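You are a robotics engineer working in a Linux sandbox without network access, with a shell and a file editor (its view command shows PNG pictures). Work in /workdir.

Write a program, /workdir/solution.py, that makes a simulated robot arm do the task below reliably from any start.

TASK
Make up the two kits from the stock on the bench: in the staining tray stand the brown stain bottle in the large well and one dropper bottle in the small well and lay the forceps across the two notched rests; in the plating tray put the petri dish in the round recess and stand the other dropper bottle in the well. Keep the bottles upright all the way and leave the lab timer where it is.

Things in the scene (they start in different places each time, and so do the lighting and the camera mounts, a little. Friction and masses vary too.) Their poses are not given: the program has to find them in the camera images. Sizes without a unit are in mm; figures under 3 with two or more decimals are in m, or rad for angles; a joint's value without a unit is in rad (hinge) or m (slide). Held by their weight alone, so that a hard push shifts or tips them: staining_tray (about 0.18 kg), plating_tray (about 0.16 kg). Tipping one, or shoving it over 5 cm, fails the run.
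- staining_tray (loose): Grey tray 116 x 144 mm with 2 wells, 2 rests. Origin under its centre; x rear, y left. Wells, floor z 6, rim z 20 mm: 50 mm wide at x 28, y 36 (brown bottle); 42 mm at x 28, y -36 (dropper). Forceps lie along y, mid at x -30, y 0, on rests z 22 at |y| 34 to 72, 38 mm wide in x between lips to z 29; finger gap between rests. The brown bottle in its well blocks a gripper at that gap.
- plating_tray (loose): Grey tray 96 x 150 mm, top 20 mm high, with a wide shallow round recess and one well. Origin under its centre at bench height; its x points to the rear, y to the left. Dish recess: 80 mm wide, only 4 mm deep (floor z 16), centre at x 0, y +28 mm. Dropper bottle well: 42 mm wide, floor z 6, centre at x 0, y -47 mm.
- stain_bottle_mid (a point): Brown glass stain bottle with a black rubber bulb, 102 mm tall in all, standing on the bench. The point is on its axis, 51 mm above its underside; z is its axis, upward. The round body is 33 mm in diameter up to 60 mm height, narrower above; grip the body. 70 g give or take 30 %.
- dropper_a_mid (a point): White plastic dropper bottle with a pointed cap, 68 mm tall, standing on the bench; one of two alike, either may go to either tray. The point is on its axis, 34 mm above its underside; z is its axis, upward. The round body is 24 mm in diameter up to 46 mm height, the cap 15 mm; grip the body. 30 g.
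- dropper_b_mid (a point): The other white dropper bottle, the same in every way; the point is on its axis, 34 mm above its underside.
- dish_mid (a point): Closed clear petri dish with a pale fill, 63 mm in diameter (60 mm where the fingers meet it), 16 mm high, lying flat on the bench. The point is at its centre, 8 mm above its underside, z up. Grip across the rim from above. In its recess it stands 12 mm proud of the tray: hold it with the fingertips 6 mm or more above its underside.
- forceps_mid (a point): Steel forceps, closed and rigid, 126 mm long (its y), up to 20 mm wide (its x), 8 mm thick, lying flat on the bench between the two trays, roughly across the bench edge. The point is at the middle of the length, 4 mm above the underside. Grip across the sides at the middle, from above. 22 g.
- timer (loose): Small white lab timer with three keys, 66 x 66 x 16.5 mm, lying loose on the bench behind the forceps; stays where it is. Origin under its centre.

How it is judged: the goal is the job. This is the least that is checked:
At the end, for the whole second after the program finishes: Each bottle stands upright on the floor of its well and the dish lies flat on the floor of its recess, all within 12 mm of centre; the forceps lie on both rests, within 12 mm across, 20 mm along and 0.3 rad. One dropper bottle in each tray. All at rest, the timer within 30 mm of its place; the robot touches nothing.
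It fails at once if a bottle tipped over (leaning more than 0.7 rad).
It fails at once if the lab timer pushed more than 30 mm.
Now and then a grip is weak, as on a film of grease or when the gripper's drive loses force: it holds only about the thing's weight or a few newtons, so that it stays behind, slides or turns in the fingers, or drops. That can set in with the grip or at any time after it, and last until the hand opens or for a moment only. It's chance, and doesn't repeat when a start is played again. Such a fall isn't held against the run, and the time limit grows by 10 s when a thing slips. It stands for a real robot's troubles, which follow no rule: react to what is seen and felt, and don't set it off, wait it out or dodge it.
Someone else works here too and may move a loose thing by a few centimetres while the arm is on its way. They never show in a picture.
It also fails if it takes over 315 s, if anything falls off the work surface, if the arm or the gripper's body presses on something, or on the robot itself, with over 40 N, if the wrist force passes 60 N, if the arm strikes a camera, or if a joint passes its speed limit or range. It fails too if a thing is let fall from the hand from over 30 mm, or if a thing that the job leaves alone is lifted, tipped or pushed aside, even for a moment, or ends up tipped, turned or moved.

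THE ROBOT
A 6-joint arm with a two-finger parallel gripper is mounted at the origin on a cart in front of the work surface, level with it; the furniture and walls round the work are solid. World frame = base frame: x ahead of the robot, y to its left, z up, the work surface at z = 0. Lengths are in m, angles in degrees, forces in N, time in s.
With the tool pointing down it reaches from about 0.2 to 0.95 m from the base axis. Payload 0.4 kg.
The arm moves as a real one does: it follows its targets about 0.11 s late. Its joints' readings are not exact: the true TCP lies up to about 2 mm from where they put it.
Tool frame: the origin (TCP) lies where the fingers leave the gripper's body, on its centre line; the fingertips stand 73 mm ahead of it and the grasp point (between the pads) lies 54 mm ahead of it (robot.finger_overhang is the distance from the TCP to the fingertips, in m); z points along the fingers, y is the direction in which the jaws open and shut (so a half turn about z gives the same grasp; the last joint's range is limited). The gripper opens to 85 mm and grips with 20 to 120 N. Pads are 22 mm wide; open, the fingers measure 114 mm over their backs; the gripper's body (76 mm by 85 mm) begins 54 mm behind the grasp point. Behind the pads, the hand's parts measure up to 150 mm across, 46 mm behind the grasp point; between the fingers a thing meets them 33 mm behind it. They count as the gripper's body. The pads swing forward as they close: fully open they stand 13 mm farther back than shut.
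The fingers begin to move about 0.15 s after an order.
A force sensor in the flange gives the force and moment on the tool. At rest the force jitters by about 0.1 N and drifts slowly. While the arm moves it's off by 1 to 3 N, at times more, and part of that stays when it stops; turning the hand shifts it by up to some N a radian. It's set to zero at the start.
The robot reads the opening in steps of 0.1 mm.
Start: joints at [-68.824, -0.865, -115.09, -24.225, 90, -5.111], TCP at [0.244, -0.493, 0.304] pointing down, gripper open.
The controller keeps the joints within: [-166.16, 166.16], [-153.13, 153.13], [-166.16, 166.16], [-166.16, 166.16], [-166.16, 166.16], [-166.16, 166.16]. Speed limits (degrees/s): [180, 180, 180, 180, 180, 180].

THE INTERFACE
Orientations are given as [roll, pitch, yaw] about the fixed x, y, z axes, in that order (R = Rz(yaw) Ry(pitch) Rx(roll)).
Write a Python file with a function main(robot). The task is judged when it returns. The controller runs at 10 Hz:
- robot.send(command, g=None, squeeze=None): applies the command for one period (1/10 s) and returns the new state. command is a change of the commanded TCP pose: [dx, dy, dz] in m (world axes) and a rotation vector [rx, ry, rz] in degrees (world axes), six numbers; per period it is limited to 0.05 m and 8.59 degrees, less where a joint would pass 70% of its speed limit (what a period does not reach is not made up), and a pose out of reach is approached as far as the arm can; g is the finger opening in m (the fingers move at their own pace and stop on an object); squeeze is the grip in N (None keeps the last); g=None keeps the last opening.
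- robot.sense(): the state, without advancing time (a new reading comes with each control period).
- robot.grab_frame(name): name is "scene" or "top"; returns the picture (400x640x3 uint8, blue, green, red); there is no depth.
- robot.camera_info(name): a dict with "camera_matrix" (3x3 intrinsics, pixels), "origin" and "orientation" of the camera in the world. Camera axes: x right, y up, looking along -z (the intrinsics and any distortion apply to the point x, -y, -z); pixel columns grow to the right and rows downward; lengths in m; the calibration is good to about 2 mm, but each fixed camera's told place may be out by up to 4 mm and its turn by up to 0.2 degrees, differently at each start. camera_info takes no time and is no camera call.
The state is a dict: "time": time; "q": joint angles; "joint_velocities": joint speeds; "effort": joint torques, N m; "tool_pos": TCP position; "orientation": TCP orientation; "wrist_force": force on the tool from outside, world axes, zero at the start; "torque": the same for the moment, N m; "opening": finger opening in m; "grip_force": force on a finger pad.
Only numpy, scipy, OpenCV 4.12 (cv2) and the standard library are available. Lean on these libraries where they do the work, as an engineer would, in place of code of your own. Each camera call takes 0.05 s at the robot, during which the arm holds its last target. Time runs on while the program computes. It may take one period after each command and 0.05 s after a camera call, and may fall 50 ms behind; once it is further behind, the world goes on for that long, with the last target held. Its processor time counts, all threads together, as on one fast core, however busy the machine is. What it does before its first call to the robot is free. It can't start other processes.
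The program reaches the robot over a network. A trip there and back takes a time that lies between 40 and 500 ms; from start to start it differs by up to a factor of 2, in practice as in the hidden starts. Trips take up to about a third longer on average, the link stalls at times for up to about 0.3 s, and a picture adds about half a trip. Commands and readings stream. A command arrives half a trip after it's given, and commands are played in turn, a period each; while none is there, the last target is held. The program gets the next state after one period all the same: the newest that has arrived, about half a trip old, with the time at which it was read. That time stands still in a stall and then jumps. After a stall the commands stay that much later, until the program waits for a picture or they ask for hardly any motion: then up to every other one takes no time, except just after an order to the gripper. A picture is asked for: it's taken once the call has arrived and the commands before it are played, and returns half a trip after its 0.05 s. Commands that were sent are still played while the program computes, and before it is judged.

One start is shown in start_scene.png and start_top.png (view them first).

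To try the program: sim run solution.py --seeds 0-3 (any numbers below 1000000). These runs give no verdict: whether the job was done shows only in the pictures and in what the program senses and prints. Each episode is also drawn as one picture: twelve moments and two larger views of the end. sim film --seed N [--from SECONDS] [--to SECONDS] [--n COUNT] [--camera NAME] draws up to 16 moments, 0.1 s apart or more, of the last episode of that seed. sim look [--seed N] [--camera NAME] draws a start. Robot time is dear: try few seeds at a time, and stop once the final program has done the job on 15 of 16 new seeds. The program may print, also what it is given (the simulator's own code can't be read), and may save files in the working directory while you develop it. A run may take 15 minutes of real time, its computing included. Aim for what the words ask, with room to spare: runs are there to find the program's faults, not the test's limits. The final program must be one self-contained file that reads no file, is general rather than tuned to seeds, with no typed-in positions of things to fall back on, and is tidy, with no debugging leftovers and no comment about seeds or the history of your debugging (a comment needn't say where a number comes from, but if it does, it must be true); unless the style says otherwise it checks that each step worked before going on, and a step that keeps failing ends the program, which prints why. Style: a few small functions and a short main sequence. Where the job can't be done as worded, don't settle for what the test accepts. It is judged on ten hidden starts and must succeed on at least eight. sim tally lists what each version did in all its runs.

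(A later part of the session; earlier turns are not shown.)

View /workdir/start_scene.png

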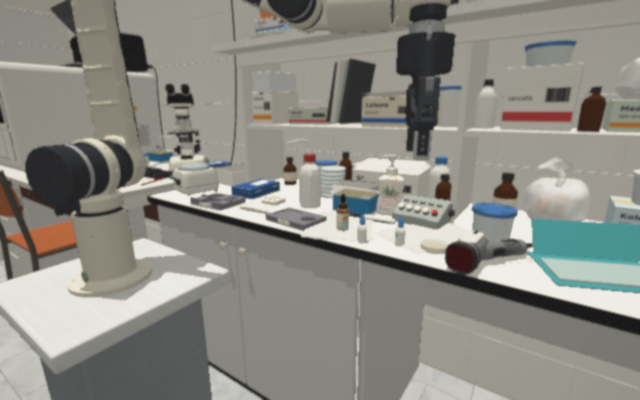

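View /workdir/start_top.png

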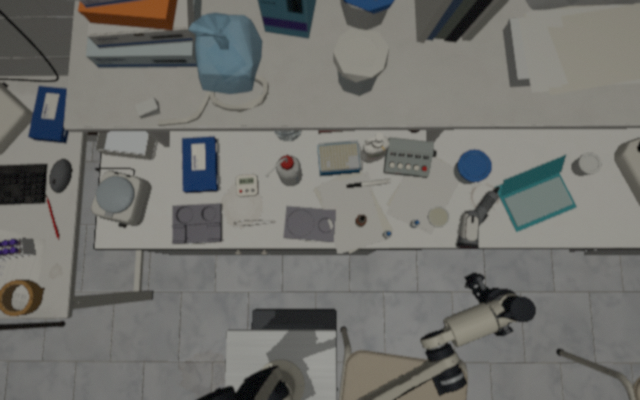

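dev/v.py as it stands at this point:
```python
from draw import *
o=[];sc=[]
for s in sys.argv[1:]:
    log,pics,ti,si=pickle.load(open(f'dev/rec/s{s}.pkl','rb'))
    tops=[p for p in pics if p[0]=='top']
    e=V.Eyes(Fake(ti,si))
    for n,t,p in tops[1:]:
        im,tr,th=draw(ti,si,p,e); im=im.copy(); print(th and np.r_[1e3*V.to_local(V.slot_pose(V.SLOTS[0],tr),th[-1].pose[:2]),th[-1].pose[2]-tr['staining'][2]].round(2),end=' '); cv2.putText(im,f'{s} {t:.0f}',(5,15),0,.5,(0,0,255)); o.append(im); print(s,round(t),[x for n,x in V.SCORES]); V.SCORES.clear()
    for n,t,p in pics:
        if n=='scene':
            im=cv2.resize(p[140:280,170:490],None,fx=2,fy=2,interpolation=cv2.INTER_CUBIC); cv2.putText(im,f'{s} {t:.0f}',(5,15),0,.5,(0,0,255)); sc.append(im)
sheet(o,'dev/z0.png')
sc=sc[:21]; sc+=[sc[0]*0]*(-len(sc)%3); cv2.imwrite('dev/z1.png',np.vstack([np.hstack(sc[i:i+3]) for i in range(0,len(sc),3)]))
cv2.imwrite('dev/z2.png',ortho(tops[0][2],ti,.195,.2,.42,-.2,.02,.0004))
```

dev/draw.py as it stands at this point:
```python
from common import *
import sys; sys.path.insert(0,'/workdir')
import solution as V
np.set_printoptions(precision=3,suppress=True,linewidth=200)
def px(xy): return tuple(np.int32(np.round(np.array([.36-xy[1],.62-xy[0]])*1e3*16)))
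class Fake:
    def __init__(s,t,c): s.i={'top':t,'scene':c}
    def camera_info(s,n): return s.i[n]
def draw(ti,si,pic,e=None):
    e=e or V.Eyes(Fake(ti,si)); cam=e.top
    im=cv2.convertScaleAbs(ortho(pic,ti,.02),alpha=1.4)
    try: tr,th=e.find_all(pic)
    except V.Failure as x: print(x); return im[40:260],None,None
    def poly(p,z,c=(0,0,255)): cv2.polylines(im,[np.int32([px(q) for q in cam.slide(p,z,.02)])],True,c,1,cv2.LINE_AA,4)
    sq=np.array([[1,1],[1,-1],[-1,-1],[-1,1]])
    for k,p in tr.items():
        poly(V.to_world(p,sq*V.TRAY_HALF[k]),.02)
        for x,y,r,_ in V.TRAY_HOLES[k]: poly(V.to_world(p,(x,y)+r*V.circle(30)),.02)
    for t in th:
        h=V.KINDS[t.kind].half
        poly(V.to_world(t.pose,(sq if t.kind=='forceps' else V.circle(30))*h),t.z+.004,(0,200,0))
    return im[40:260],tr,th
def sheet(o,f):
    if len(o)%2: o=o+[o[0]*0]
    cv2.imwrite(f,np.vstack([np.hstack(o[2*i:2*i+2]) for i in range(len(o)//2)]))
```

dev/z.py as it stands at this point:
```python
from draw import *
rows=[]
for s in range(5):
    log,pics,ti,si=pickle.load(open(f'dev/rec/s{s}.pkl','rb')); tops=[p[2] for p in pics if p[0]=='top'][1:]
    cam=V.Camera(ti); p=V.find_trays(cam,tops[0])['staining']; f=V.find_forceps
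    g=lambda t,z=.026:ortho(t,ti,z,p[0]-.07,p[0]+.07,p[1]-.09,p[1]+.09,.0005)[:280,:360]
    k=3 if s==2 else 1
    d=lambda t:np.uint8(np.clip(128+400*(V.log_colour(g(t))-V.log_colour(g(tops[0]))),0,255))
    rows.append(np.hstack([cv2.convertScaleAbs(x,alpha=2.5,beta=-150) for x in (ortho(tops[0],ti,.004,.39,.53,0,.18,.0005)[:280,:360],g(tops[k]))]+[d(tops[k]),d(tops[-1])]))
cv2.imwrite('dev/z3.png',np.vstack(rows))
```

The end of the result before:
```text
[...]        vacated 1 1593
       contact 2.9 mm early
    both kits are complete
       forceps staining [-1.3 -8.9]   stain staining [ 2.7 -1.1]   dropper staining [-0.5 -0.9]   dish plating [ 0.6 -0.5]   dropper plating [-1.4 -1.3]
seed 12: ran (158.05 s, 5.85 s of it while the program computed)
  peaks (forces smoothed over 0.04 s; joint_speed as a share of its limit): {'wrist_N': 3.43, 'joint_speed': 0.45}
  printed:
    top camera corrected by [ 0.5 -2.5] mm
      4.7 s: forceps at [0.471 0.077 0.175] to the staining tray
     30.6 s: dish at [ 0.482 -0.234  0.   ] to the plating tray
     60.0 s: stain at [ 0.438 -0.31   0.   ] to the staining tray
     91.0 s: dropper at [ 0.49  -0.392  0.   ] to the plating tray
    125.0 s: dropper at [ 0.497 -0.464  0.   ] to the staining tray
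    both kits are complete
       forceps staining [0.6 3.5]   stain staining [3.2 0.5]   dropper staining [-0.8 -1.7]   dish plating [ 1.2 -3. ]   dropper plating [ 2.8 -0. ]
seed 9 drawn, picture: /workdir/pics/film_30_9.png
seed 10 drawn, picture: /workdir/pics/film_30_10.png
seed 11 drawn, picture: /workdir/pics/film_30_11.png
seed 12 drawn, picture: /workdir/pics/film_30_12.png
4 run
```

```bash
cd /workdir; python3 dev/v.py 8 5 10 | cut -c1-120; cat > dev/l.py <<'E'
from draw import *
s,a,b=sys.argv[1],float(sys.argv[2]),float(sys.argv[3])
log,pics,ti,si=pickle.load(open(f'dev/rec/s{s}.pkl','rb'))
for st in log:
    if a<st['time']<b: print(round(st['time'],2),(st['tool_pos']*1e3).round(1),round(st['opening']*1e3,1),round(st['grip_force'],1),st['wrist_force'].round(1))
E
python3 dev/l.py 5 145.5 152;echo; python3 dev/l.py 7 107.5 110; echo; python3 dev/l.py 9 130.8 134; echo; python3 dev/l.py 10 44 47; python3 dev/l.py 10 51 58.5
```

View /workdir/dev/z0.png

View /workdir/dev/z1.png

```text
[   9.53 -189.29   -0.11] 8 7 [0.88, 0.66, 0.36, 0.32, 1.49, 1.2, 0.32]
[-0.1  -0.92 -0.  ] 8 34 [0.88, 0.66, 0.37, 0.32, 1.48, 1.2, 0.39]
[-0.12 -0.9   0.  ] 8 44 [0.88, 0.66, 0.37, 0.33, 1.48, 1.2, 0.39]
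[ 22.33 -51.13  -1.08] 8 65 [0.55, 0.66, 0.36, 0.33, 1.48, 0.62, 0.69]
[-0.15 -0.77 -0.  ] 8 79 [0.88, 0.63, 0.36, 0.34, 1.47, 0.67, 0.39]
[ 0.27  1.37 -0.  ] 8 114 [0.81, 0.63, 0.36, 0.32, 1.15, 0.78, 0.4]
[ 0.08  0.33 -0.  ] 8 128 [0.81, 0.63, 0.37, 0.33, 1.14, 0.77, 0.39]
[ 0.26  0.42 -0.01] 8 142 [0.81, 0.63, 0.36, 0.32, 1.15, 0.75, 0.4]
[ 12.39 183.12  -0.22] 5 7 [0.78, 0.91, 0.39, 0.38, 1.61, 1.2, 0.26]
[-1.71 -0.11 -0.05] 5 33 [0.75, 0.91, 0.4, 0.38, 1.61, 1.2, 0.4]
[-1.5  -0.05 -0.05] 5 64 [0.76, 0.88, 0.57, 0.38, 1.61, 1.2, 0.41]
[-1.42  0.09 -0.05] 5 93 [0.72, 0.88, 0.57, 0.4, 1.62, 1.2, 0.4]
cannot see the stain bottle (match 0.40)
None 5 118 [0.75, 0.7, 0.55, 0.39, 0.4]
[-1.21 -0.01 -0.02] 5 135 [0.62, 0.87, 0.58, 0.4, 1.19, 1.2, 0.41]
[-1.23  1.02 -0.02] 5 157 [0.58, 0.87, 0.57, 0.4, 1.17, 1.2, 0.4]
[-1.39 -0.05 -0.05] 5 191 [0.6, 0.88, 0.57, 0.4, 1.16, 0.89, 0.4]
[  20.7  -151.54    0.16] 10 6 [0.89, 0.72, 0.41, 0.37, 1.03, 0.96, 0.27]
[ 1.69 -3.01 -0.01] 10 32 [0.89, 0.72, 0.41, 0.36, 1.01, 0.96, 0.43]
[ 1.53 -3.05 -0.01] 10 63 [0.89, 0.72, 0.41, 0.37, 1.02, 0.95, 0.42]
[ 1.85 -4.04 -0.01] 10 93 [0.88, 0.72, 0.41, 0.4, 1.03, 0.96, 0.44]
[ 1.58 -3.17 -0.01] 10 126 [0.83, 0.72, 0.41, 0.4, 0.6, 0.96, 0.43]
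cannot see the dropper bottle (match 0.02)
None 10 149 [0.46, 0.72, 0.41, 0.02]
[ 1.47 -3.12 -0.01] 10 163 [0.83, 0.73, 0.41, 0.4, 0.6, 1.13, 0.43]
[ 1.41 -3.19 -0.01] 10 192 [0.83, 0.72, 0.4, 0.36, 0.61, 1.13, 0.43]
145.57 [ 481.  -464.1   73.8] 85.0 0.0 [1.9 0.  0.8]
145.68 [ 481.  -464.1   73.8] 85.0 0.0 [ 2.  -0.2  0.6]
145.78 [ 481.  -464.1   73.8] 82.6 0.0 [ 1.6 -0.3  0.3]
145.88 [ 481.  -464.1   73.9] 78.7 0.0 [ 1.9 -0.3  0.5]
145.97 [ 481.  -464.1   73.9] 74.8 0.0 [ 1.6 -0.4  0.9]
146.07 [ 481.  -464.1   73.8] 71.0 0.0 [ 1.6 -0.2  0.8]
146.17 [ 481.  -464.1   73.8] 68.1 0.0 [ 1.5 -0.1  0.5]
146.28 [ 481.  -464.1   73.8] 63.3 0.2 [1.6 0.  0.3]
146.37 [ 481.1 -464.    73.8] 60.3 0.2 [ 2.  -0.1  0.8]
146.47 [ 481.2 -464.2   74.1] 58.8 22.1 [0.9 0.8 2.7]
146.57 [ 481.3 -464.2   74.1] 58.8 22.1 [1.7 0.  2.3]
146.68 [ 481.2 -464.    73.9] 59.7 3.5 [ 1.5  0.2 -0.3]
146.77 [ 481.2 -464.    73.9] 60.0 0.4 [ 1.4 -0.1  0. ]
146.87 [ 481.2 -464.    73.9] 60.0 0.4 [ 1.4 -0.1 -0.2]
146.97 [ 481.2 -464.    73.9] 60.0 0.4 [ 1.5 -0.  -0.1]
147.07 [ 481.2 -464.    73.9] 60.0 0.4 [ 1.6  0.2 -0.1]
147.18 [ 481.2 -464.    73.9] 60.0 0.4 [1.3 0.2 0.3]
147.27 [ 481.2 -464.    73.9] 60.0 0.4 [ 1.4 -0.1  0. ]
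147.37 [ 481.2 -464.    73.9] 60.0 0.4 [ 1.3 -0.   0.2]
147.47 [ 481.2 -464.    73.9] 60.0 0.4 [1.4 0.2 0.3]
147.57 [ 481.2 -464.    73.9] 60.0 0.4 [1.2 0.  0.1]
147.68 [ 481.2 -464.    73.9] 60.0 0.4 [ 1.4  0.  -0. ]
147.76 [ 481.1 -464.    73.8] 60.0 0.4 [1.6 0.1 0.2]
147.87 [ 481.1 -463.9   73.7] 60.0 0.4 [1.5 0.1 0.3]
147.97 [ 481.  -463.8   73.6] 60.0 0.4 [ 1.5 -0.3  0.6]
148.07 [ 481.  -463.8   73.6] 60.0 0.4 [ 1.6 -0.3  0.8]
148.18 [ 481.  -463.8   73.6] 60.0 0.4 [1.8 0.1 0.5]
148.27 [ 481.  -463.8   73.5] 60.0 0.5 [ 1.6 -0.1  0.7]
148.38 [ 481.  -463.8   73.5] 60.0 0.5 [ 1.6 -0.2  0.4]
148.47 [ 481.  -463.8   73.5] 60.0 0.5 [ 1.6 -0.4 -0.3]
148.57 [ 481.  -463.8   73.8] 60.0 0.4 [ 1.7 -0.2  0.2]
148.68 [ 481.  -463.8   74. ] 60.0 0.4 [ 1.8 -0.1  0.4]
148.78 [ 481.  -463.9   74.2] 60.0 0.4 [ 1.7 -0.1  0.5]
148.88 [ 481.  -463.9   74.3] 60.0 0.4 [ 1.4 -0.1  0.3]
148.97 [ 481.  -463.9   74.3] 60.0 0.4 [ 1.3 -0.   0.4]
149.07 [ 481.  -463.9   74.4] 60.0 0.4 [ 1.3 -0.2  0.7]
149.17 [ 481.  -463.9   74.4] 60.0 0.4 [1.6 0.  0.7]
149.28 [ 481.  -464.    74.4] 60.0 0.4 [1.5 0.2 0.8]
149.37 [ 481.  -464.    74.4] 60.0 0.4 [ 1.4 -0.1  0.9]
149.47 [ 481.  -464.    74.4] 60.0 0.4 [ 1.5 -0.2  0.7]
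149.57 [ 481.  -464.    74.4] 60.0 0.4 [ 1.5 -0.   0.7]
149.68 [ 481.  -464.    74.4] 60.0 0.4 [1.5 0.4 0.6]
149.78 [ 481.  -464.    74.4] 60.0 0.4 [1.3 0.1 0.6]
149.87 [ 481.  -464.1   74.4] 60.0 0.4 [ 1.2 -0.1  0.8]
149.97 [ 481.  -464.1   74.5] 60.0 0.4 [1.2 0.2 0.4]
150.07 [ 481.  -464.1   74.5] 60.0 0.4 [1.3 0.3 0.5]
150.17 [ 481.  -464.2   74.5] 60.0 0.4 [1.4 0.5 0.7]
150.28 [ 481.  -464.2   74.5] 60.0 0.4 [1.4 0.2 0.7]
150.38 [ 481.  -464.1   74.3] 60.0 0.4 [ 1.5 -0.1  0.3]
150.47 [ 481.  -464.1   74.1] 60.0 0.5 [ 1.6 -0.3  0.5]
150.56 [ 481.  -464.    73.9] 60.0 0.5 [ 1.3 -0.2  0.2]
150.67 [ 480.9 -464.    73.8] 61.0 0.0 [ 1.4 -0.4  0.5]
150.78 [ 480.9 -464.1   73.7] 65.8 0.0 [ 1.5 -0.5  0.6]
150.87 [ 480.9 -464.1   73.7] 68.5 0.0 [ 1.4 -0.   0.5]
150.97 [ 480.9 -464.1   73.8] 73.0 0.0 [ 1.9 -0.5  0.6]
151.07 [ 480.9 -464.1   73.8] 76.6 0.0 [ 1.4 -0.7  0.6]
151.17 [ 480.9 -464.1   73.8] 79.2 0.0 [ 1.6 -0.1  0.8]
151.28 [ 480.9 -464.1   73.8] 83.7 0.0 [1.7 0.  0.6]
151.38 [ 480.9 -464.1   73.8] 85.0 0.0 [ 1.2 -0.2  0.4]
151.47 [ 480.9 -464.1   73.8] 85.0 0.0 [ 0.9 -0.3  0.3]
151.57 [ 480.9 -464.1   73.8] 85.0 0.0 [ 1.2 -0.4  0.5]
151.68 [ 480.9 -464.1   73.8] 85.0 0.0 [ 1.3 -0.2  0.4]
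151.77 [ 480.9 -464.1   73.8] 85.0 0.0 [ 1.1 -0.1  0.1]
151.88 [ 480.9 -464.1   73.8] 85.0 0.0 [ 1.2 -0.2  0.3]
151.97 [ 480.9 -464.1   73.8] 85.0 0.0 [ 1.4 -0.4  0.2]

107.53 [ 483.  -388.1   73.8] 85.0 0.0 [ 0.4 -1.5  0.6]
107.62 [ 483.  -388.1   73.8] 82.0 0.0 [ 0.4 -1.6  0.6]
107.72 [ 483.  -388.1   73.8] 78.7 0.0 [ 0.3 -1.6  0.8]
107.81 [ 483.  -388.1   73.9] 76.8 0.0 [ 0.4 -1.8  0.8]
107.92 [ 483.  -388.1   73.8] 71.0 0.0 [ 0.2 -1.   0.5]
108.03 [ 483.  -388.1   73.8] 67.0 0.0 [ 0.1 -1.2  0.2]
108.12 [ 483.  -388.1   73.8] 63.3 0.0 [ 0.2 -1.5  0.3]
108.22 [ 483.  -388.1   73.9] 59.4 7.9 [-1.1  0.9  7. ]
108.33 [ 483.2 -388.2   74.2] 58.8 22.1 [ 0.2 -1.3  3. ]
108.42 [ 483.2 -388.2   74.2] 58.8 22.1 [ 0.5 -1.7  2.6]
108.53 [ 483.2 -388.2   74.2] 58.8 22.1 [ 0.5 -1.7  2.6]
108.62 [ 483.2 -388.2   74.2] 58.8 22.1 [ 0.5 -1.6  2.5]
108.72 [ 483.2 -388.2   74.2] 58.8 22.1 [ 0.4 -1.6  2.5]
108.83 [ 483.2 -388.1   74. ] 58.9 19.1 [ 0.4 -1.8  0.2]
108.92 [ 483.2 -388.1   74. ] 59.8 1.1 [ 0.5 -1.7  0.9]
109.03 [ 483.2 -388.1   74. ] 59.8 1.1 [ 0.3 -1.5  0.3]
109.12 [ 483.2 -388.1   74. ] 59.8 1.1 [ 0.3 -1.6  0.5]
109.22 [ 483.2 -388.1   74. ] 59.8 1.1 [ 0.3 -1.8  0.5]
109.33 [ 483.2 -388.1   74. ] 59.8 1.2 [ 0.3 -1.9  0.5]
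109.41 [ 483.3 -388.2   74.3] 58.8 21.8 [-0.1 -1.6  4.5]
109.53 [ 483.  -387.8   74.4] 58.8 21.5 [ 0.  -1.2  0.4]
109.62 [ 482.8 -387.7   74.9] 58.8 21.5 [ 0.5 -2.1 -0.2]
109.71 [ 482.8 -387.8   75.4] 58.8 21.5 [ 0.7 -1.4 -0.1]
109.82 [ 482.9 -387.9   76. ] 58.8 21.5 [ 0.7 -1.5 -0.1]
109.92 [ 482.9 -387.9   76.4] 58.8 21.5 [-0.  -1.3 -0.3]

130.85 [ 439.9 -477.4   89.8] 46.5 0.0 [-2.5  2.9  0.8]
130.95 [ 439.7 -477.6   89.8] 42.6 0.0 [-2.   3.   0.8]
131.05 [ 439.7 -477.6   89.8] 38.7 0.0 [-1.7  3.2  0.9]
131.14 [ 439.7 -477.6   89.8] 34.8 0.0 [-1.7  3.4  1.6]
131.25 [ 439.8 -477.6   89.9] 31.5 20.2 [-1.9  2.8  1.7]
131.35 [ 439.8 -477.6   89.9] 31.5 20.2 [-2.   3.   1.5]
131.45 [ 439.8 -477.6   89.9] 31.5 15.1 [-2.   3.   1.2]
131.55 [ 439.8 -477.6   89.9] 31.8 2.8 [-2.  3.  1.]
131.65 [ 439.8 -477.6   89.9] 31.8 2.6 [-1.8  3.3  1.1]
131.74 [ 439.8 -477.6   89.9] 31.8 2.6 [-1.6  3.1  1.3]
131.84 [ 439.8 -477.6   89.9] 31.8 2.6 [-1.7  2.9  1. ]
131.95 [ 439.8 -477.6   89.9] 31.8 2.6 [-2.   3.   1.2]
132.05 [ 439.8 -477.6   89.9] 31.8 2.6 [-1.8  3.1  1.3]
132.08 [ 439.8 -477.6   89.9] 31.8 2.6 [-1.5  3.   1.3]
132.25 [ 439.8 -477.6   89.9] 31.8 2.6 [-1.7  3.   1.4]
132.35 [ 439.8 -477.6   89.9] 31.8 2.6 [-2.   3.2  1.3]
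132.44 [ 439.8 -477.6   89.9] 31.8 2.6 [-1.5  3.3  1.2]
132.54 [ 439.8 -477.6   89.9] 31.8 2.6 [-1.6  2.9  1.1]
132.65 [ 439.8 -477.6   89.9] 31.8 2.6 [-2.1  2.9  1.1]
132.75 [ 440.2 -477.2   89.9] 31.8 2.6 [-2.4  3.1  1.2]
132.85 [ 440.8 -476.7   89.8] 31.8 2.6 [-2.   2.9  1.3]
132.95 [ 441.3 -476.2   89.7] 31.8 2.6 [-2.4  2.3  1.7]
133.05 [ 441.6 -475.8   89.7] 31.8 2.6 [-2.5  3.   1.5]
133.14 [ 441.8 -475.6   89.7] 31.8 2.6 [-2.   2.8  1. ]
133.25 [ 442.  -475.6   90. ] 31.8 2.6 [-2.1  3.   1.3]
133.35 [ 442.1 -475.6   90.3] 31.8 2.6 [-1.9  3.4  1.6]
133.45 [ 442.1 -475.6   90.5] 31.8 2.6 [-2.2  3.3  1.4]
133.54 [ 442.1 -475.6   90.6] 31.8 2.6 [-2.3  3.2  1.3]
133.64 [ 442.2 -475.6   90.6] 31.8 2.6 [-2.3  3.   1.2]
133.73 [ 442.2 -475.6   90.6] 31.8 2.6 [-1.9  3.2  1.3]
133.84 [ 442.2 -475.6   90.6] 31.8 2.6 [-1.8  3.2  1.1]
133.95 [ 442.2 -475.6   90.6] 31.8 2.6 [-2.3  3.1  1.2]

44.02 [ 486.5 -224.9  127.2] 23.2 20.9 [-1.   1.5  0.2]
44.12 [ 486.8 -225.   134.9] 23.2 20.9 [ 0.6  0.4 -0.4]
44.23 [ 486.9 -225.1  141.5] 23.2 20.9 [-0.3  0.   0.4]
44.33 [ 487.  -225.1  144.8] 23.2 20.9 [-0.1  0.6 -0.1]
44.42 [ 486.9 -225.1  146.3] 23.2 20.9 [0.3 0.3 0.1]
44.53 [ 486.8 -225.   146.6] 23.2 20.9 [ 0.4  0.6 -0.2]
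44.62 [ 486.8 -225.   146.6] 23.2 20.9 [0.5 0.8 0. ]
44.73 [ 486.9 -225.1  146.7] 23.2 20.9 [0.3 0.6 0. ]
44.83 [ 486.9 -225.1  146.7] 23.2 20.9 [ 0.5  0.5 -0.2]
44.92 [ 486.9 -225.1  146.8] 23.2 20.9 [ 0.6  0.5 -0.2]
45.03 [ 486.9 -225.1  146.8] 23.2 20.9 [ 0.5  0.6 -0.3]
45.13 [ 486.9 -225.1  146.8] 23.2 20.9 [ 0.5  0.8 -0.4]
45.23 [ 486.9 -225.1  146.8] 23.2 20.9 [ 0.5  0.8 -0.5]
45.33 [ 486.9 -225.1  146.8] 23.2 20.9 [ 0.3  0.6 -0.2]
45.42 [ 486.9 -225.1  146.8] 23.2 20.9 [ 0.5  0.7 -0.4]
45.53 [ 487.  -225.1  147.2] 23.2 20.9 [-0.2  0.1 -0.3]
45.63 [ 487.6 -223.7  148.3] 23.2 20.9 [0.8 0.4 0.5]
45.73 [ 487.1 -219.2  148.2] 23.8 2.5 [-0.1 -0.4  0.4]
45.83 [ 485.7 -211.2  147.7] 23.1 23.6 [0.4 0.6 0. ]
45.92 [ 484.1 -200.7  147.3] 23.1 23.6 [0.1 1.3 0.4]
46.02 [ 482.5 -190.1  147.1] 23.1 23.6 [-0.3  1.   0.7]
46.12 [ 480.8 -177.5  146.9] 23.1 23.6 [ 0.6 -0.2 -0.5]
46.23 [ 480.5 -171.5  146.9] 23.1 23.7 [0.2 0.3 0.3]
46.33 [ 480.2 -171.1  146.9] 23.1 23.7 [ 0.6 -0.1  0.3]
46.42 [ 480.2 -171.1  146.9] 23.1 23.7 [0.5 0.1 0.5]
46.52 [ 480.1 -171.3  146.9] 23.1 23.7 [0.7 0.1 0.3]
46.63 [ 479.9 -171.7  146.9] 23.1 23.7 [ 0.2  0.4 -0.1]
46.73 [ 479.8 -172.   146.9] 23.1 23.7 [0.9 0.3 0.4]
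46.83 [ 479.7 -172.3  146.8] 23.1 23.7 [0.7 0.6 0.1]
46.92 [ 479.6 -172.4  146.8] 23.1 23.7 [0.8 0.7 0.3]
51.03 [ 485.  -208.1  143.2] 23.1 23.7 [0.  0.3 0.4]
51.12 [ 485.  -208.1  142.3] 23.1 23.7 [0.  0.2 0.1]
51.23 [ 485.  -208.1  141.4] 23.1 23.7 [0.4 0.4 0.1]
51.32 [ 485.  -208.1  140.5] 23.1 23.7 [-0.2  0.6  0.6]
51.42 [ 485.  -208.1  139.4] 23.1 23.7 [0.4 0.4 0.6]
51.53 [ 485.  -208.1  138.3] 23.1 23.7 [0.7 0.8 0.4]
51.63 [ 485.  -208.1  137.4] 23.1 23.7 [0.2 0.9 0.8]
51.73 [ 485.  -208.1  136.4] 23.1 23.7 [0.1 0.5 0.7]
51.83 [ 485.  -208.1  135.4] 23.1 23.7 [0.3 1.2 0.7]
51.93 [ 485.  -208.1  134.4] 23.1 23.7 [0.1 0.3 0.6]
52.02 [ 485.  -208.1  133.5] 23.1 23.7 [0.3 0.6 0.6]
52.13 [ 485.  -208.1  132.4] 23.1 23.7 [0.9 0.6 0.7]
52.23 [ 485.  -208.1  131.5] 23.1 23.7 [0.8 0.4 0.5]
52.33 [ 485.  -208.1  130.6] 23.1 23.7 [0.5 0.2 0.9]
52.43 [ 485.  -208.1  129.5] 23.1 23.7 [0.2 0.1 0.5]
52.53 [ 485.  -208.1  128.5] 23.1 23.7 [ 0.3 -0.  -0.2]
52.63 [ 485.  -208.1  127.5] 23.1 23.7 [0.4 1.  0.6]
52.73 [ 485.  -208.1  126.5] 23.1 23.7 [0.1 0.9 0.7]
52.83 [ 485.  -208.1  125.6] 23.1 23.7 [0.3 0.7 0.5]
52.93 [ 485.  -208.1  124.6] 23.1 23.7 [0.7 0.9 0.3]
53.02 [ 485.  -208.1  123.7] 23.1 23.7 [ 0.6  0.6 -0. ]
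53.13 [ 485.  -208.1  122.6] 23.1 23.7 [0.2 0.8 0.5]
53.23 [ 485.  -208.1  121.7] 23.1 23.7 [0.5 0.9 0.9]
53.33 [ 485.  -208.1  120.7] 23.1 23.7 [0.1 0.6 0.3]
53.42 [ 485.  -208.1  119.8] 23.1 23.7 [0.2 0.9 0.7]
53.52 [ 485.  -208.1  118.8] 23.1 23.7 [-0.2  1.2  0.7]
53.63 [ 485.  -208.1  117.7] 23.1 23.7 [0.3 1.1 0.2]
53.73 [ 485.  -208.1  116.7] 23.1 23.7 [-0.1  0.8 -0.1]
53.83 [ 485.  -208.1  115.7] 23.1 23.7 [0.4 0.9 0. ]
53.92 [ 485.  -208.1  114.8] 23.1 23.7 [0.5 0.8 0.1]
54.03 [ 485.  -208.1  113.8] 23.1 23.7 [0.  0.7 0.7]
54.13 [ 485.  -208.1  112.8] 23.1 23.7 [0.5 0.5 0.2]
54.23 [ 485.  -208.1  111.8] 23.1 23.7 [0.8 0.7 0.2]
54.33 [ 485.  -208.1  110.9] 23.1 23.7 [0.2 1.4 0.3]
54.43 [ 485.  -208.1  109.8] 23.1 23.7 [-0.3  0.1  0.2]
54.53 [ 485.  -208.1  108.9] 23.1 23.7 [0.  0.6 0.3]
54.63 [ 485.  -208.1  107.9] 23.1 23.7 [0.1 0.4 0.6]
54.73 [ 485.  -208.1  106.9] 23.1 23.7 [0.1 0.7 0.4]
54.83 [ 485.  -208.1  105.9] 23.1 23.7 [0.  1.1 0.4]
54.92 [ 485.  -208.1  105. ] 23.1 23.7 [0.4 0.9 0.5]
55.03 [ 485.  -208.1  104. ] 23.1 23.7 [0.3 0.5 0.9]
55.13 [ 485.  -208.1  103. ] 23.1 23.7 [ 0.2 -0.   0.1]
55.23 [ 485.  -208.1  102. ] 23.1 23.7 [0.1 0.5 0.3]
55.33 [ 485.  -208.1  101. ] 23.1 23.7 [0.1 0.5 0.2]
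55.42 [ 485.  -208.1  100.1] 23.1 23.7 [ 0.1  1.1 -0. ]
55.53 [ 485.  -208.1   99. ] 23.1 23.7 [0.4 0.4 0.4]
55.63 [ 485.  -208.1   98.1] 23.1 23.7 [0.7 0.7 0.5]
55.73 [ 485.  -208.1   97.2] 23.1 23.7 [-0.   0.6  0.4]
55.83 [ 485.  -208.1   96.2] 23.1 23.7 [0.2 0.7 0. ]
55.93 [ 485.  -208.1   95.2] 23.1 24.0 [-0.7  1.1  4.2]
56.03 [ 485.5 -208.4   95.1] 23.1 24.3 [-1.   1.1  7.1]
56.12 [ 485.9 -208.5   95.1] 23.1 24.6 [-1.3  1.1 10.7]
56.23 [ 486.2 -208.6   95. ] 23.1 24.9 [-2.2  2.  12.8]
56.33 [ 486.4 -208.7   95. ] 23.1 25.0 [-2.   2.1 13.6]
56.42 [ 486.4 -208.7   95. ] 23.1 25.0 [-2.6  1.9 14.1]
56.53 [ 486.4 -208.7   95. ] 23.1 25.0 [-2.4  2.3 14.3]
56.62 [ 486.4 -208.7   95. ] 23.1 25.0 [-2.5  2.  14. ]
56.73 [ 486.4 -208.7   95. ] 23.1 25.1 [-2.2  1.9 14.5]
56.83 [ 486.5 -208.7   95.1] 23.1 24.7 [-0.2  1.2 10.8]
56.92 [ 486.4 -208.7   95.1] 23.1 24.4 [1.5 0.  7.3]
57.02 [ 486.1 -208.6   95.1] 23.1 24.3 [ 1.6 -0.   6. ]
57.13 [ 485.9 -208.5   95.1] 23.1 24.2 [ 1.5 -0.3  5.5]
57.23 [ 485.8 -208.5   95.1] 23.1 24.2 [ 1.2 -0.1  5. ]
57.33 [ 485.7 -208.4   95.1] 23.1 24.2 [1.  0.3 5.1]
57.42 [ 485.7 -208.4   95.1] 23.1 24.2 [ 1.5 -0.2  5. ]
57.52 [ 485.5 -208.3   95.1] 23.1 24.1 [1.5 0.2 5. ]
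57.63 [ 485.4 -208.2   95.2] 23.1 24.1 [ 1.  -0.2  4.1]
57.73 [ 485.3 -208.1   95.2] 23.1 24.0 [0.7 0.4 3.4]
57.83 [ 485.2 -208.1   95.2] 23.1 24.0 [0.8 0.5 2.7]
57.93 [ 485.2 -208.1   95.2] 23.1 23.9 [0.4 0.2 2.1]
58.03 [ 485.2 -208.    95.2] 23.1 23.9 [0.8 0.3 2.1]
58.09 [ 485.1 -208.    95.2] 23.1 23.9 [0.9 0.5 1.6]
58.23 [ 485.1 -208.    95.2] 23.1 23.8 [0.7 0.6 1.1]
58.33 [ 485.  -208.1   95.2] 24.4 0.0 [0.5 0.  0.7]
58.42 [ 485.  -208.1   95.1] 27.6 0.0 [0.6 0.3 0.6]
```

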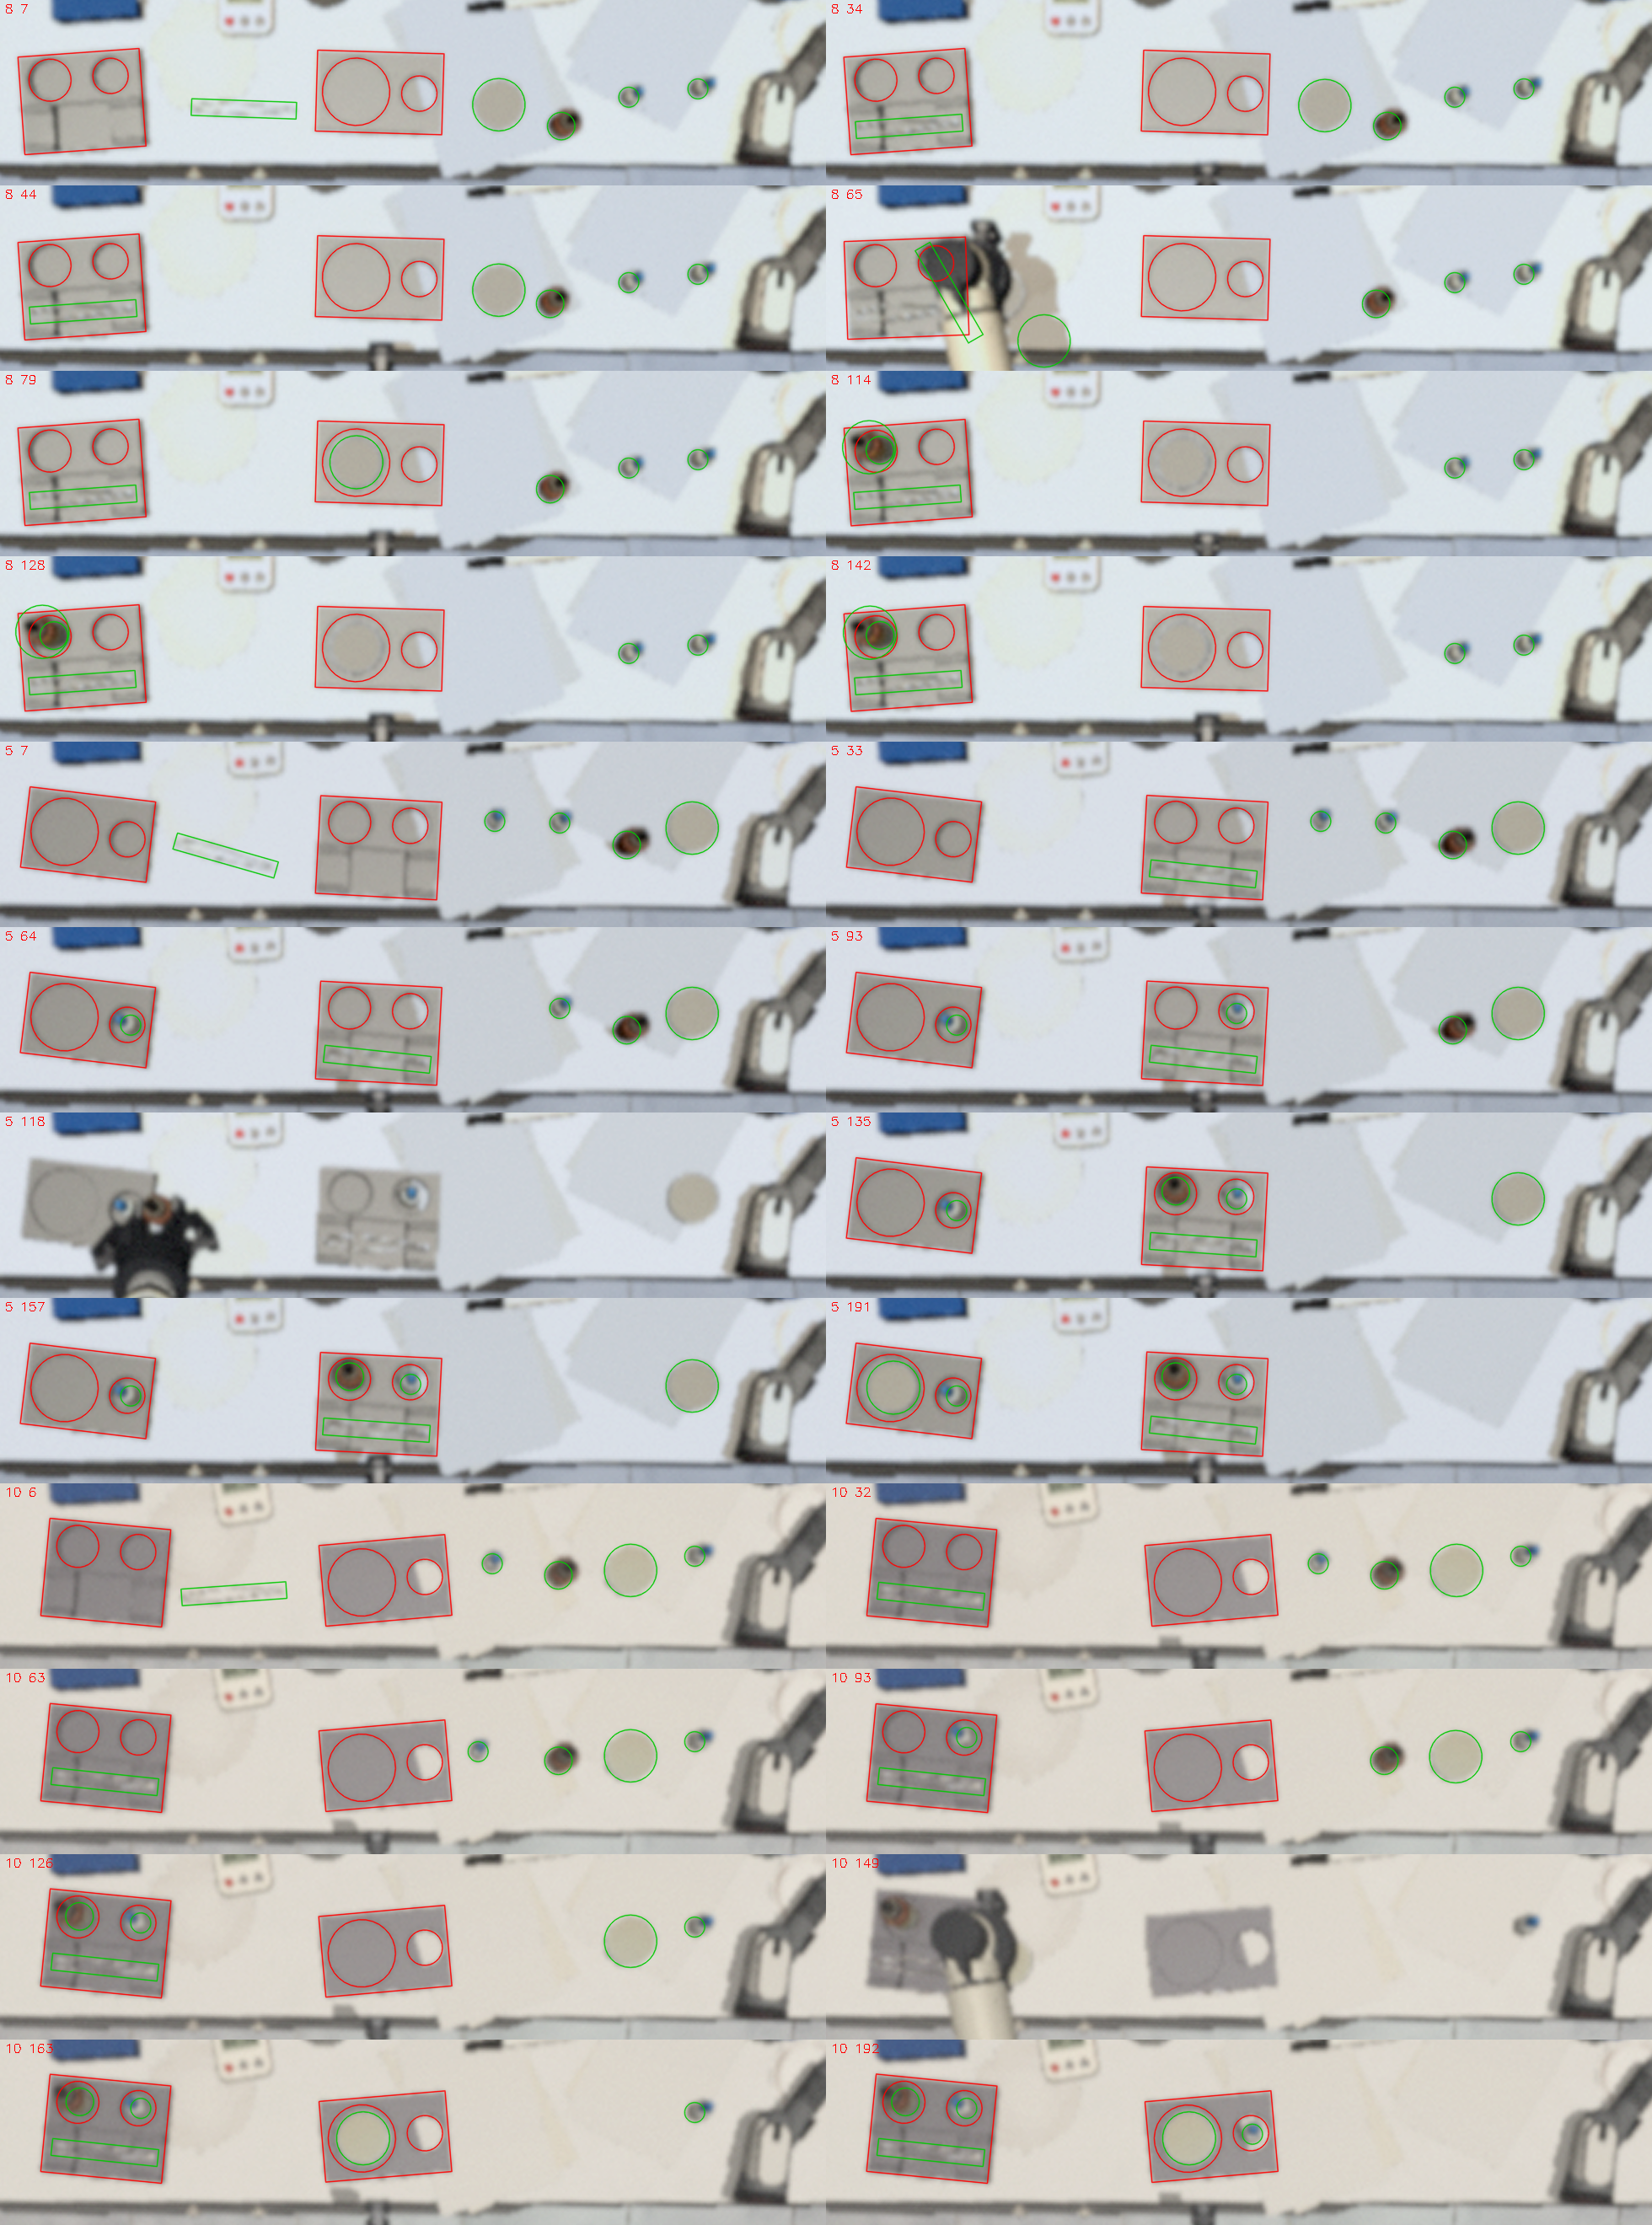

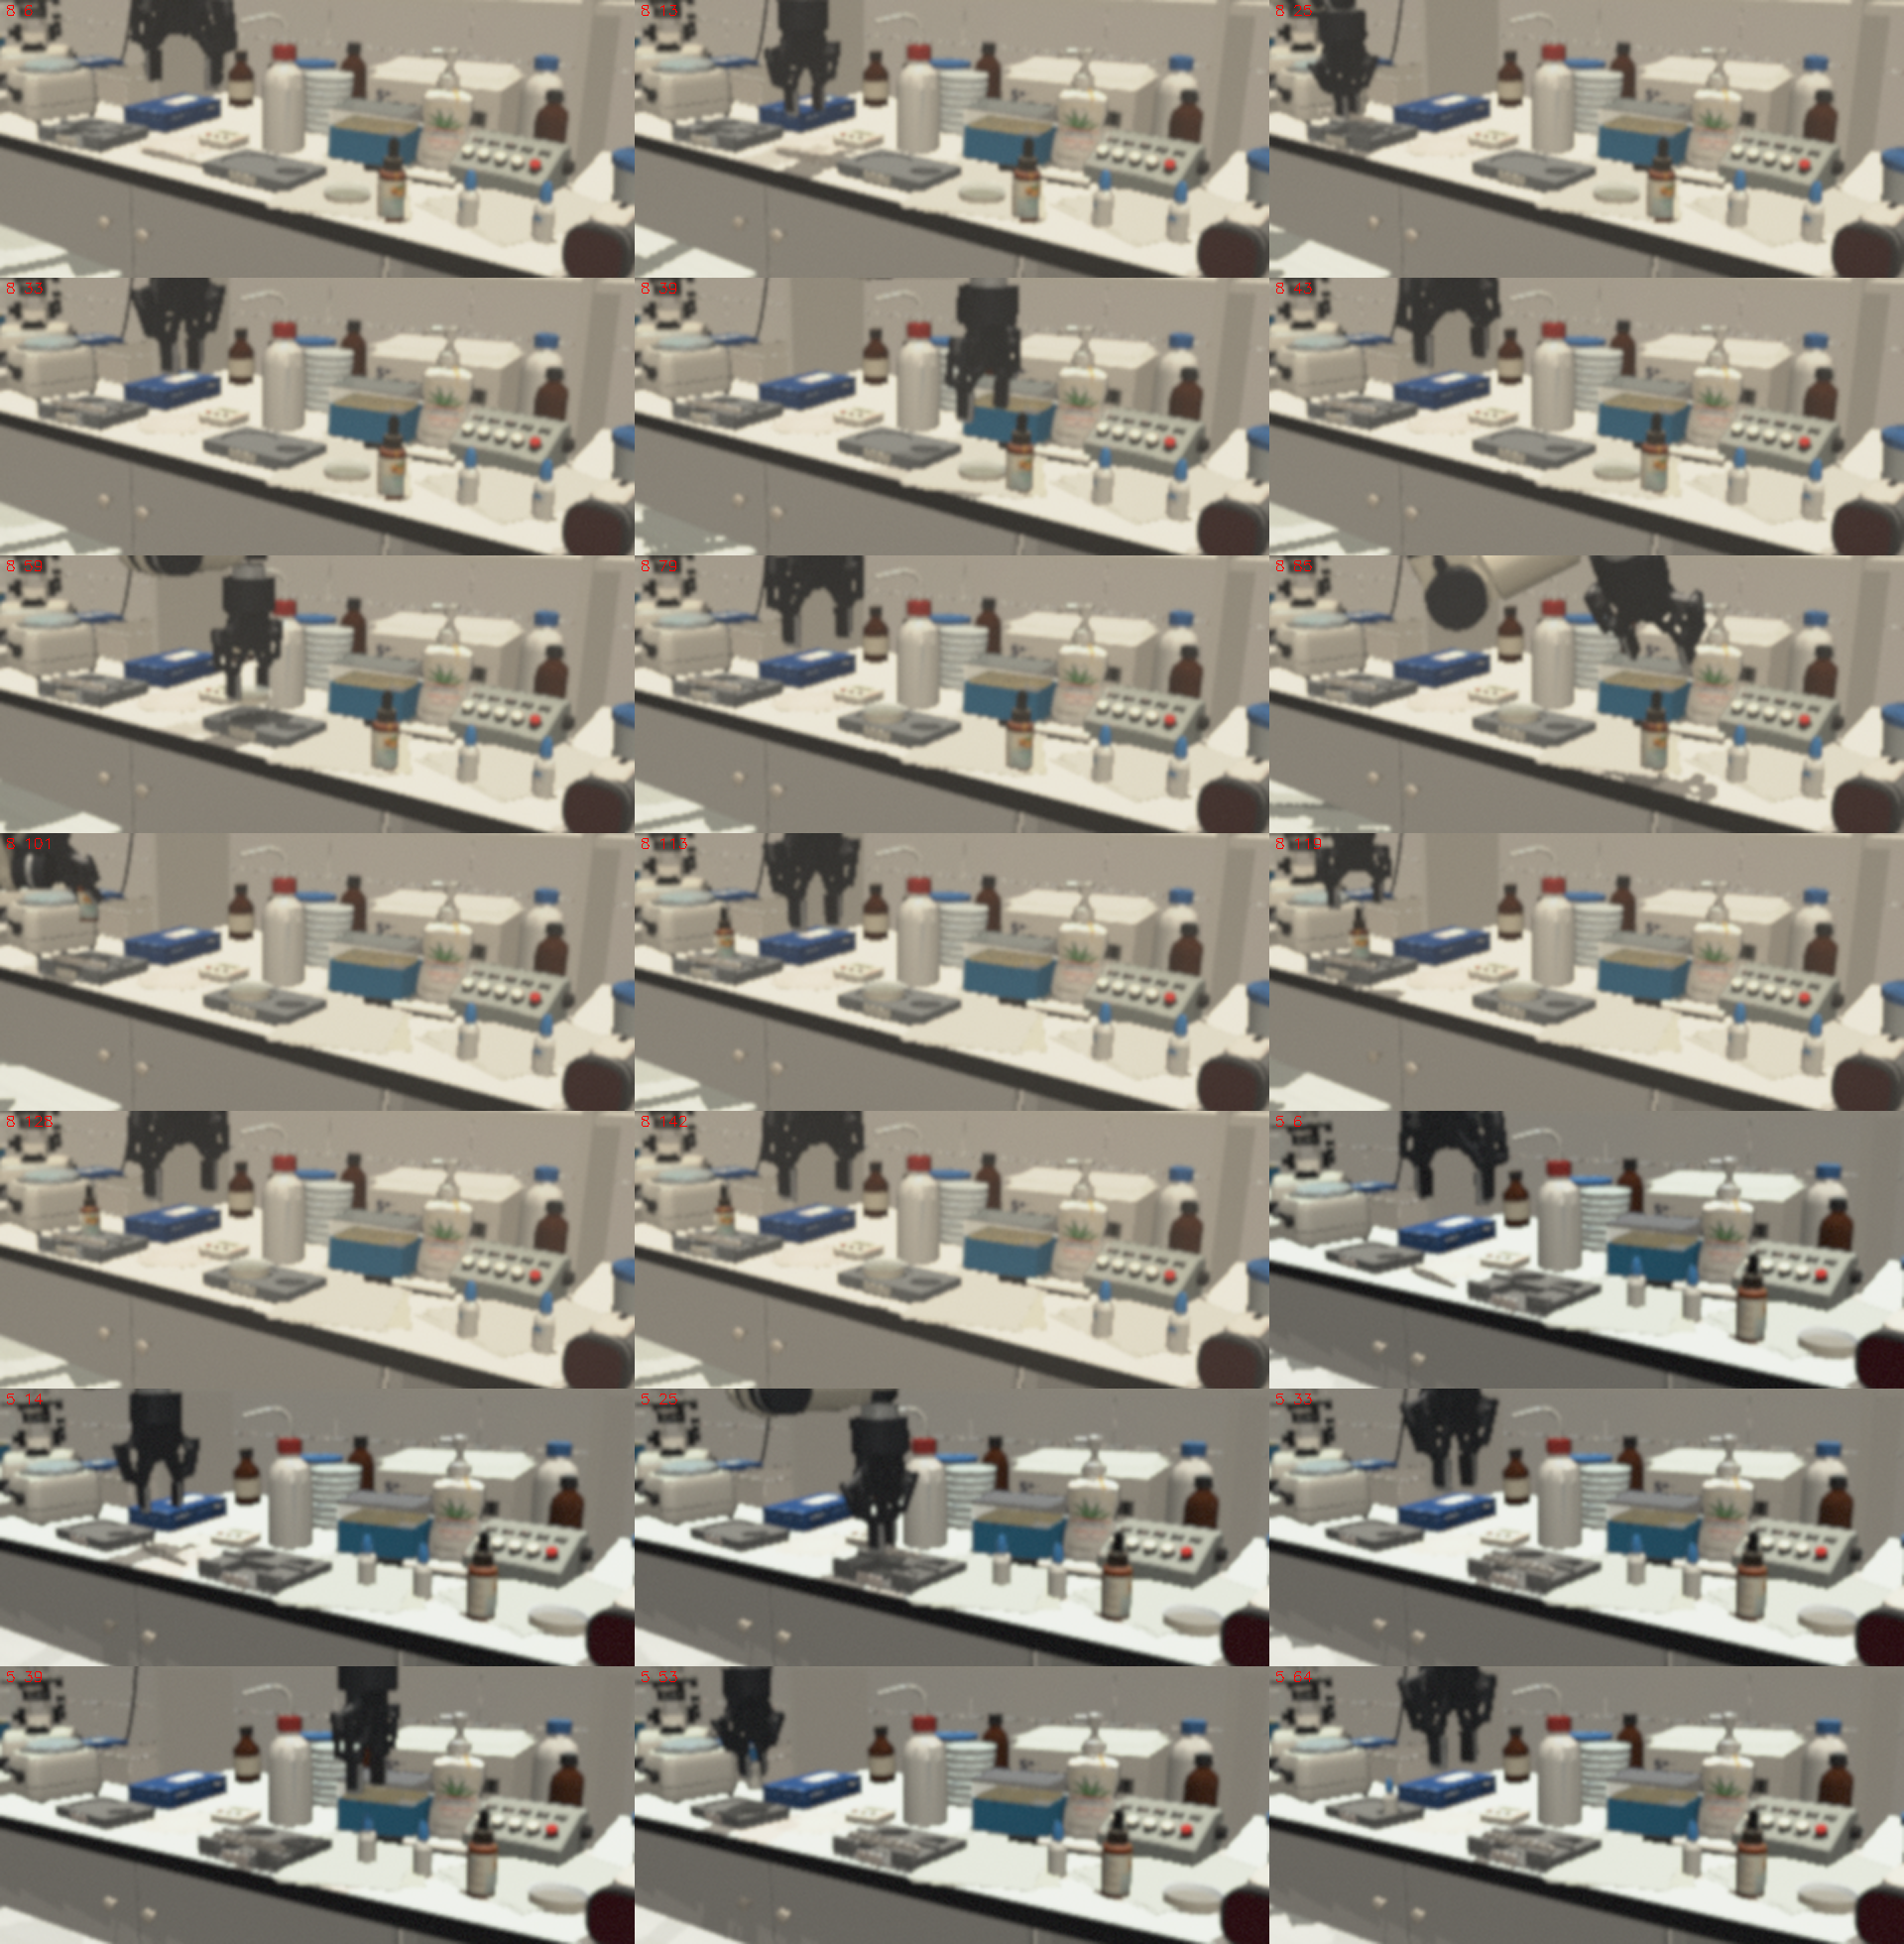

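```bash
cd /workdir; cat > dev/z.py <<'E'
from draw import *
a=[];b=[];c=[]
for s in (0,1,2,5,6,7,8,9,10,11,12):
    log,pics,ti,si=pickle.load(open(f'dev/rec/s{s}.pkl','rb')); tops=[p[2] for p in pics if p[0]=='top'][1:]
    cam=V.Camera(ti); tr=V.find_trays(cam,tops[0])
    p=V.slot_pose(V.SLOTS[3],tr)
    g=lambda t,z=.022:ortho(t,ti,z,p[0]-.05,p[0]+.05,p[1]-.05,p[1]+.05,.0006)[:166,:166]
    a.append(g(tops[-1])); b.append(np.uint8(np.clip(128+600*(V.log_colour(g(tops[-1]))-V.log_colour(g(tops[0]))),0,255)))
    p=V.slot_pose(V.SLOTS[1],tr); im=cv2.convertScaleAbs(g(tops[-1],.02),alpha=1.6); t=V.find_stain(cam,tops[-1],tr)
    cv2.circle(im,(83,83),42,(0,0,255))
    for z,r in((.006,.0165),(.066,.0165),(.102,.006)):
        q=cam.slide(t.pose[:2],z,.02)-p[:2]; cv2.circle(im,(int(83.5-q[1]/.0006),int(83.5-q[0]/.0006)),int(r/.0006),(0,255,0))
    c.append(im)
cv2.imwrite('dev/z3.png',np.vstack([np.hstack(x) for x in (a,b,c)]))
E
python3 dev/z.py; python3 dev/l.py 9 122.5 131 | awk 'NR%3==0'
```

View /workdir/dev/z3.png

```text
122.75 [ 376.9 -282.9  200.8] 61.9 0.0 [-1.5  2.1  0.8]
123.05 [ 399.9 -352.1  195.7] 61.9 0.0 [-0.2  2.2  1.7]
123.35 [ 421.4 -420.5  191. ] 61.9 0.0 [-2.9  4.2  1.3]
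123.65 [ 435.7 -466.8  187.3] 61.9 0.0 [-2.2  2.3  0.5]
123.95 [ 440.4 -475.7  187.5] 61.9 0.0 [-2.1  2.7  0.8]
124.25 [ 441.2 -475.9  187.8] 61.9 0.0 [-2.3  3.1  1.2]
124.55 [ 441.8 -475.5  188.4] 61.9 0.0 [-1.7  3.1  1. ]
124.85 [ 441.9 -475.5  189.6] 61.9 0.0 [-1.6  3.4  0.9]
125.73 [ 441.9 -475.5  189.9] 61.9 0.0 [-2.3  2.8  1.1]
126.04 [ 441.9 -475.5  189.9] 61.9 0.0 [-2.2  3.   1.1]
126.35 [ 442.1 -475.8  187.8] 61.9 0.0 [-2.1  2.8  1.4]
126.64 [ 442.5 -476.3  172.1] 61.9 0.0 [-2.   3.8  2.1]
126.95 [ 442.2 -475.8  153.3] 61.9 0.0 [-2.3  2.6  1.4]
127.24 [ 441.8 -475.2  136.3] 61.9 0.0 [-1.4  3.4  1.7]
127.55 [ 441.4 -474.7  118. ] 61.9 0.0 [-2.2  3.4  1.2]
127.83 [ 441.8 -475.3  103.5] 61.9 0.0 [-2.1  2.5  1.8]
128.14 [ 441.9 -475.5   98. ] 61.9 0.0 [-2.1  3.2  1.6]
128.44 [ 442.  -475.5   96.7] 61.9 0.0 [-2.2  3.   1.2]
128.75 [ 442.  -475.5   94. ] 61.9 0.1 [-2.   2.8  1.6]
129.05 [ 442.3 -475.2   91.3] 61.9 0.0 [-1.6  2.5  1.5]
129.34 [ 442.4 -475.    89.9] 61.9 0.0 [-2.6  2.8  1.1]
129.65 [ 442.5 -475.    89.8] 61.9 0.0 [-2.6  3.1  1.3]
129.95 [ 442.3 -475.2   89.9] 61.9 0.2 [-1.7  3.4  1.3]
130.25 [ 442.2 -475.3   89.9] 61.9 0.4 [-1.3  3.6  1. ]
130.55 [ 441.5 -475.9   89.8] 58.0 0.0 [-2.3  2.9  1.2]
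130.85 [ 439.9 -477.4   89.8] 46.5 0.0 [-2.5  2.9  0.8]
```

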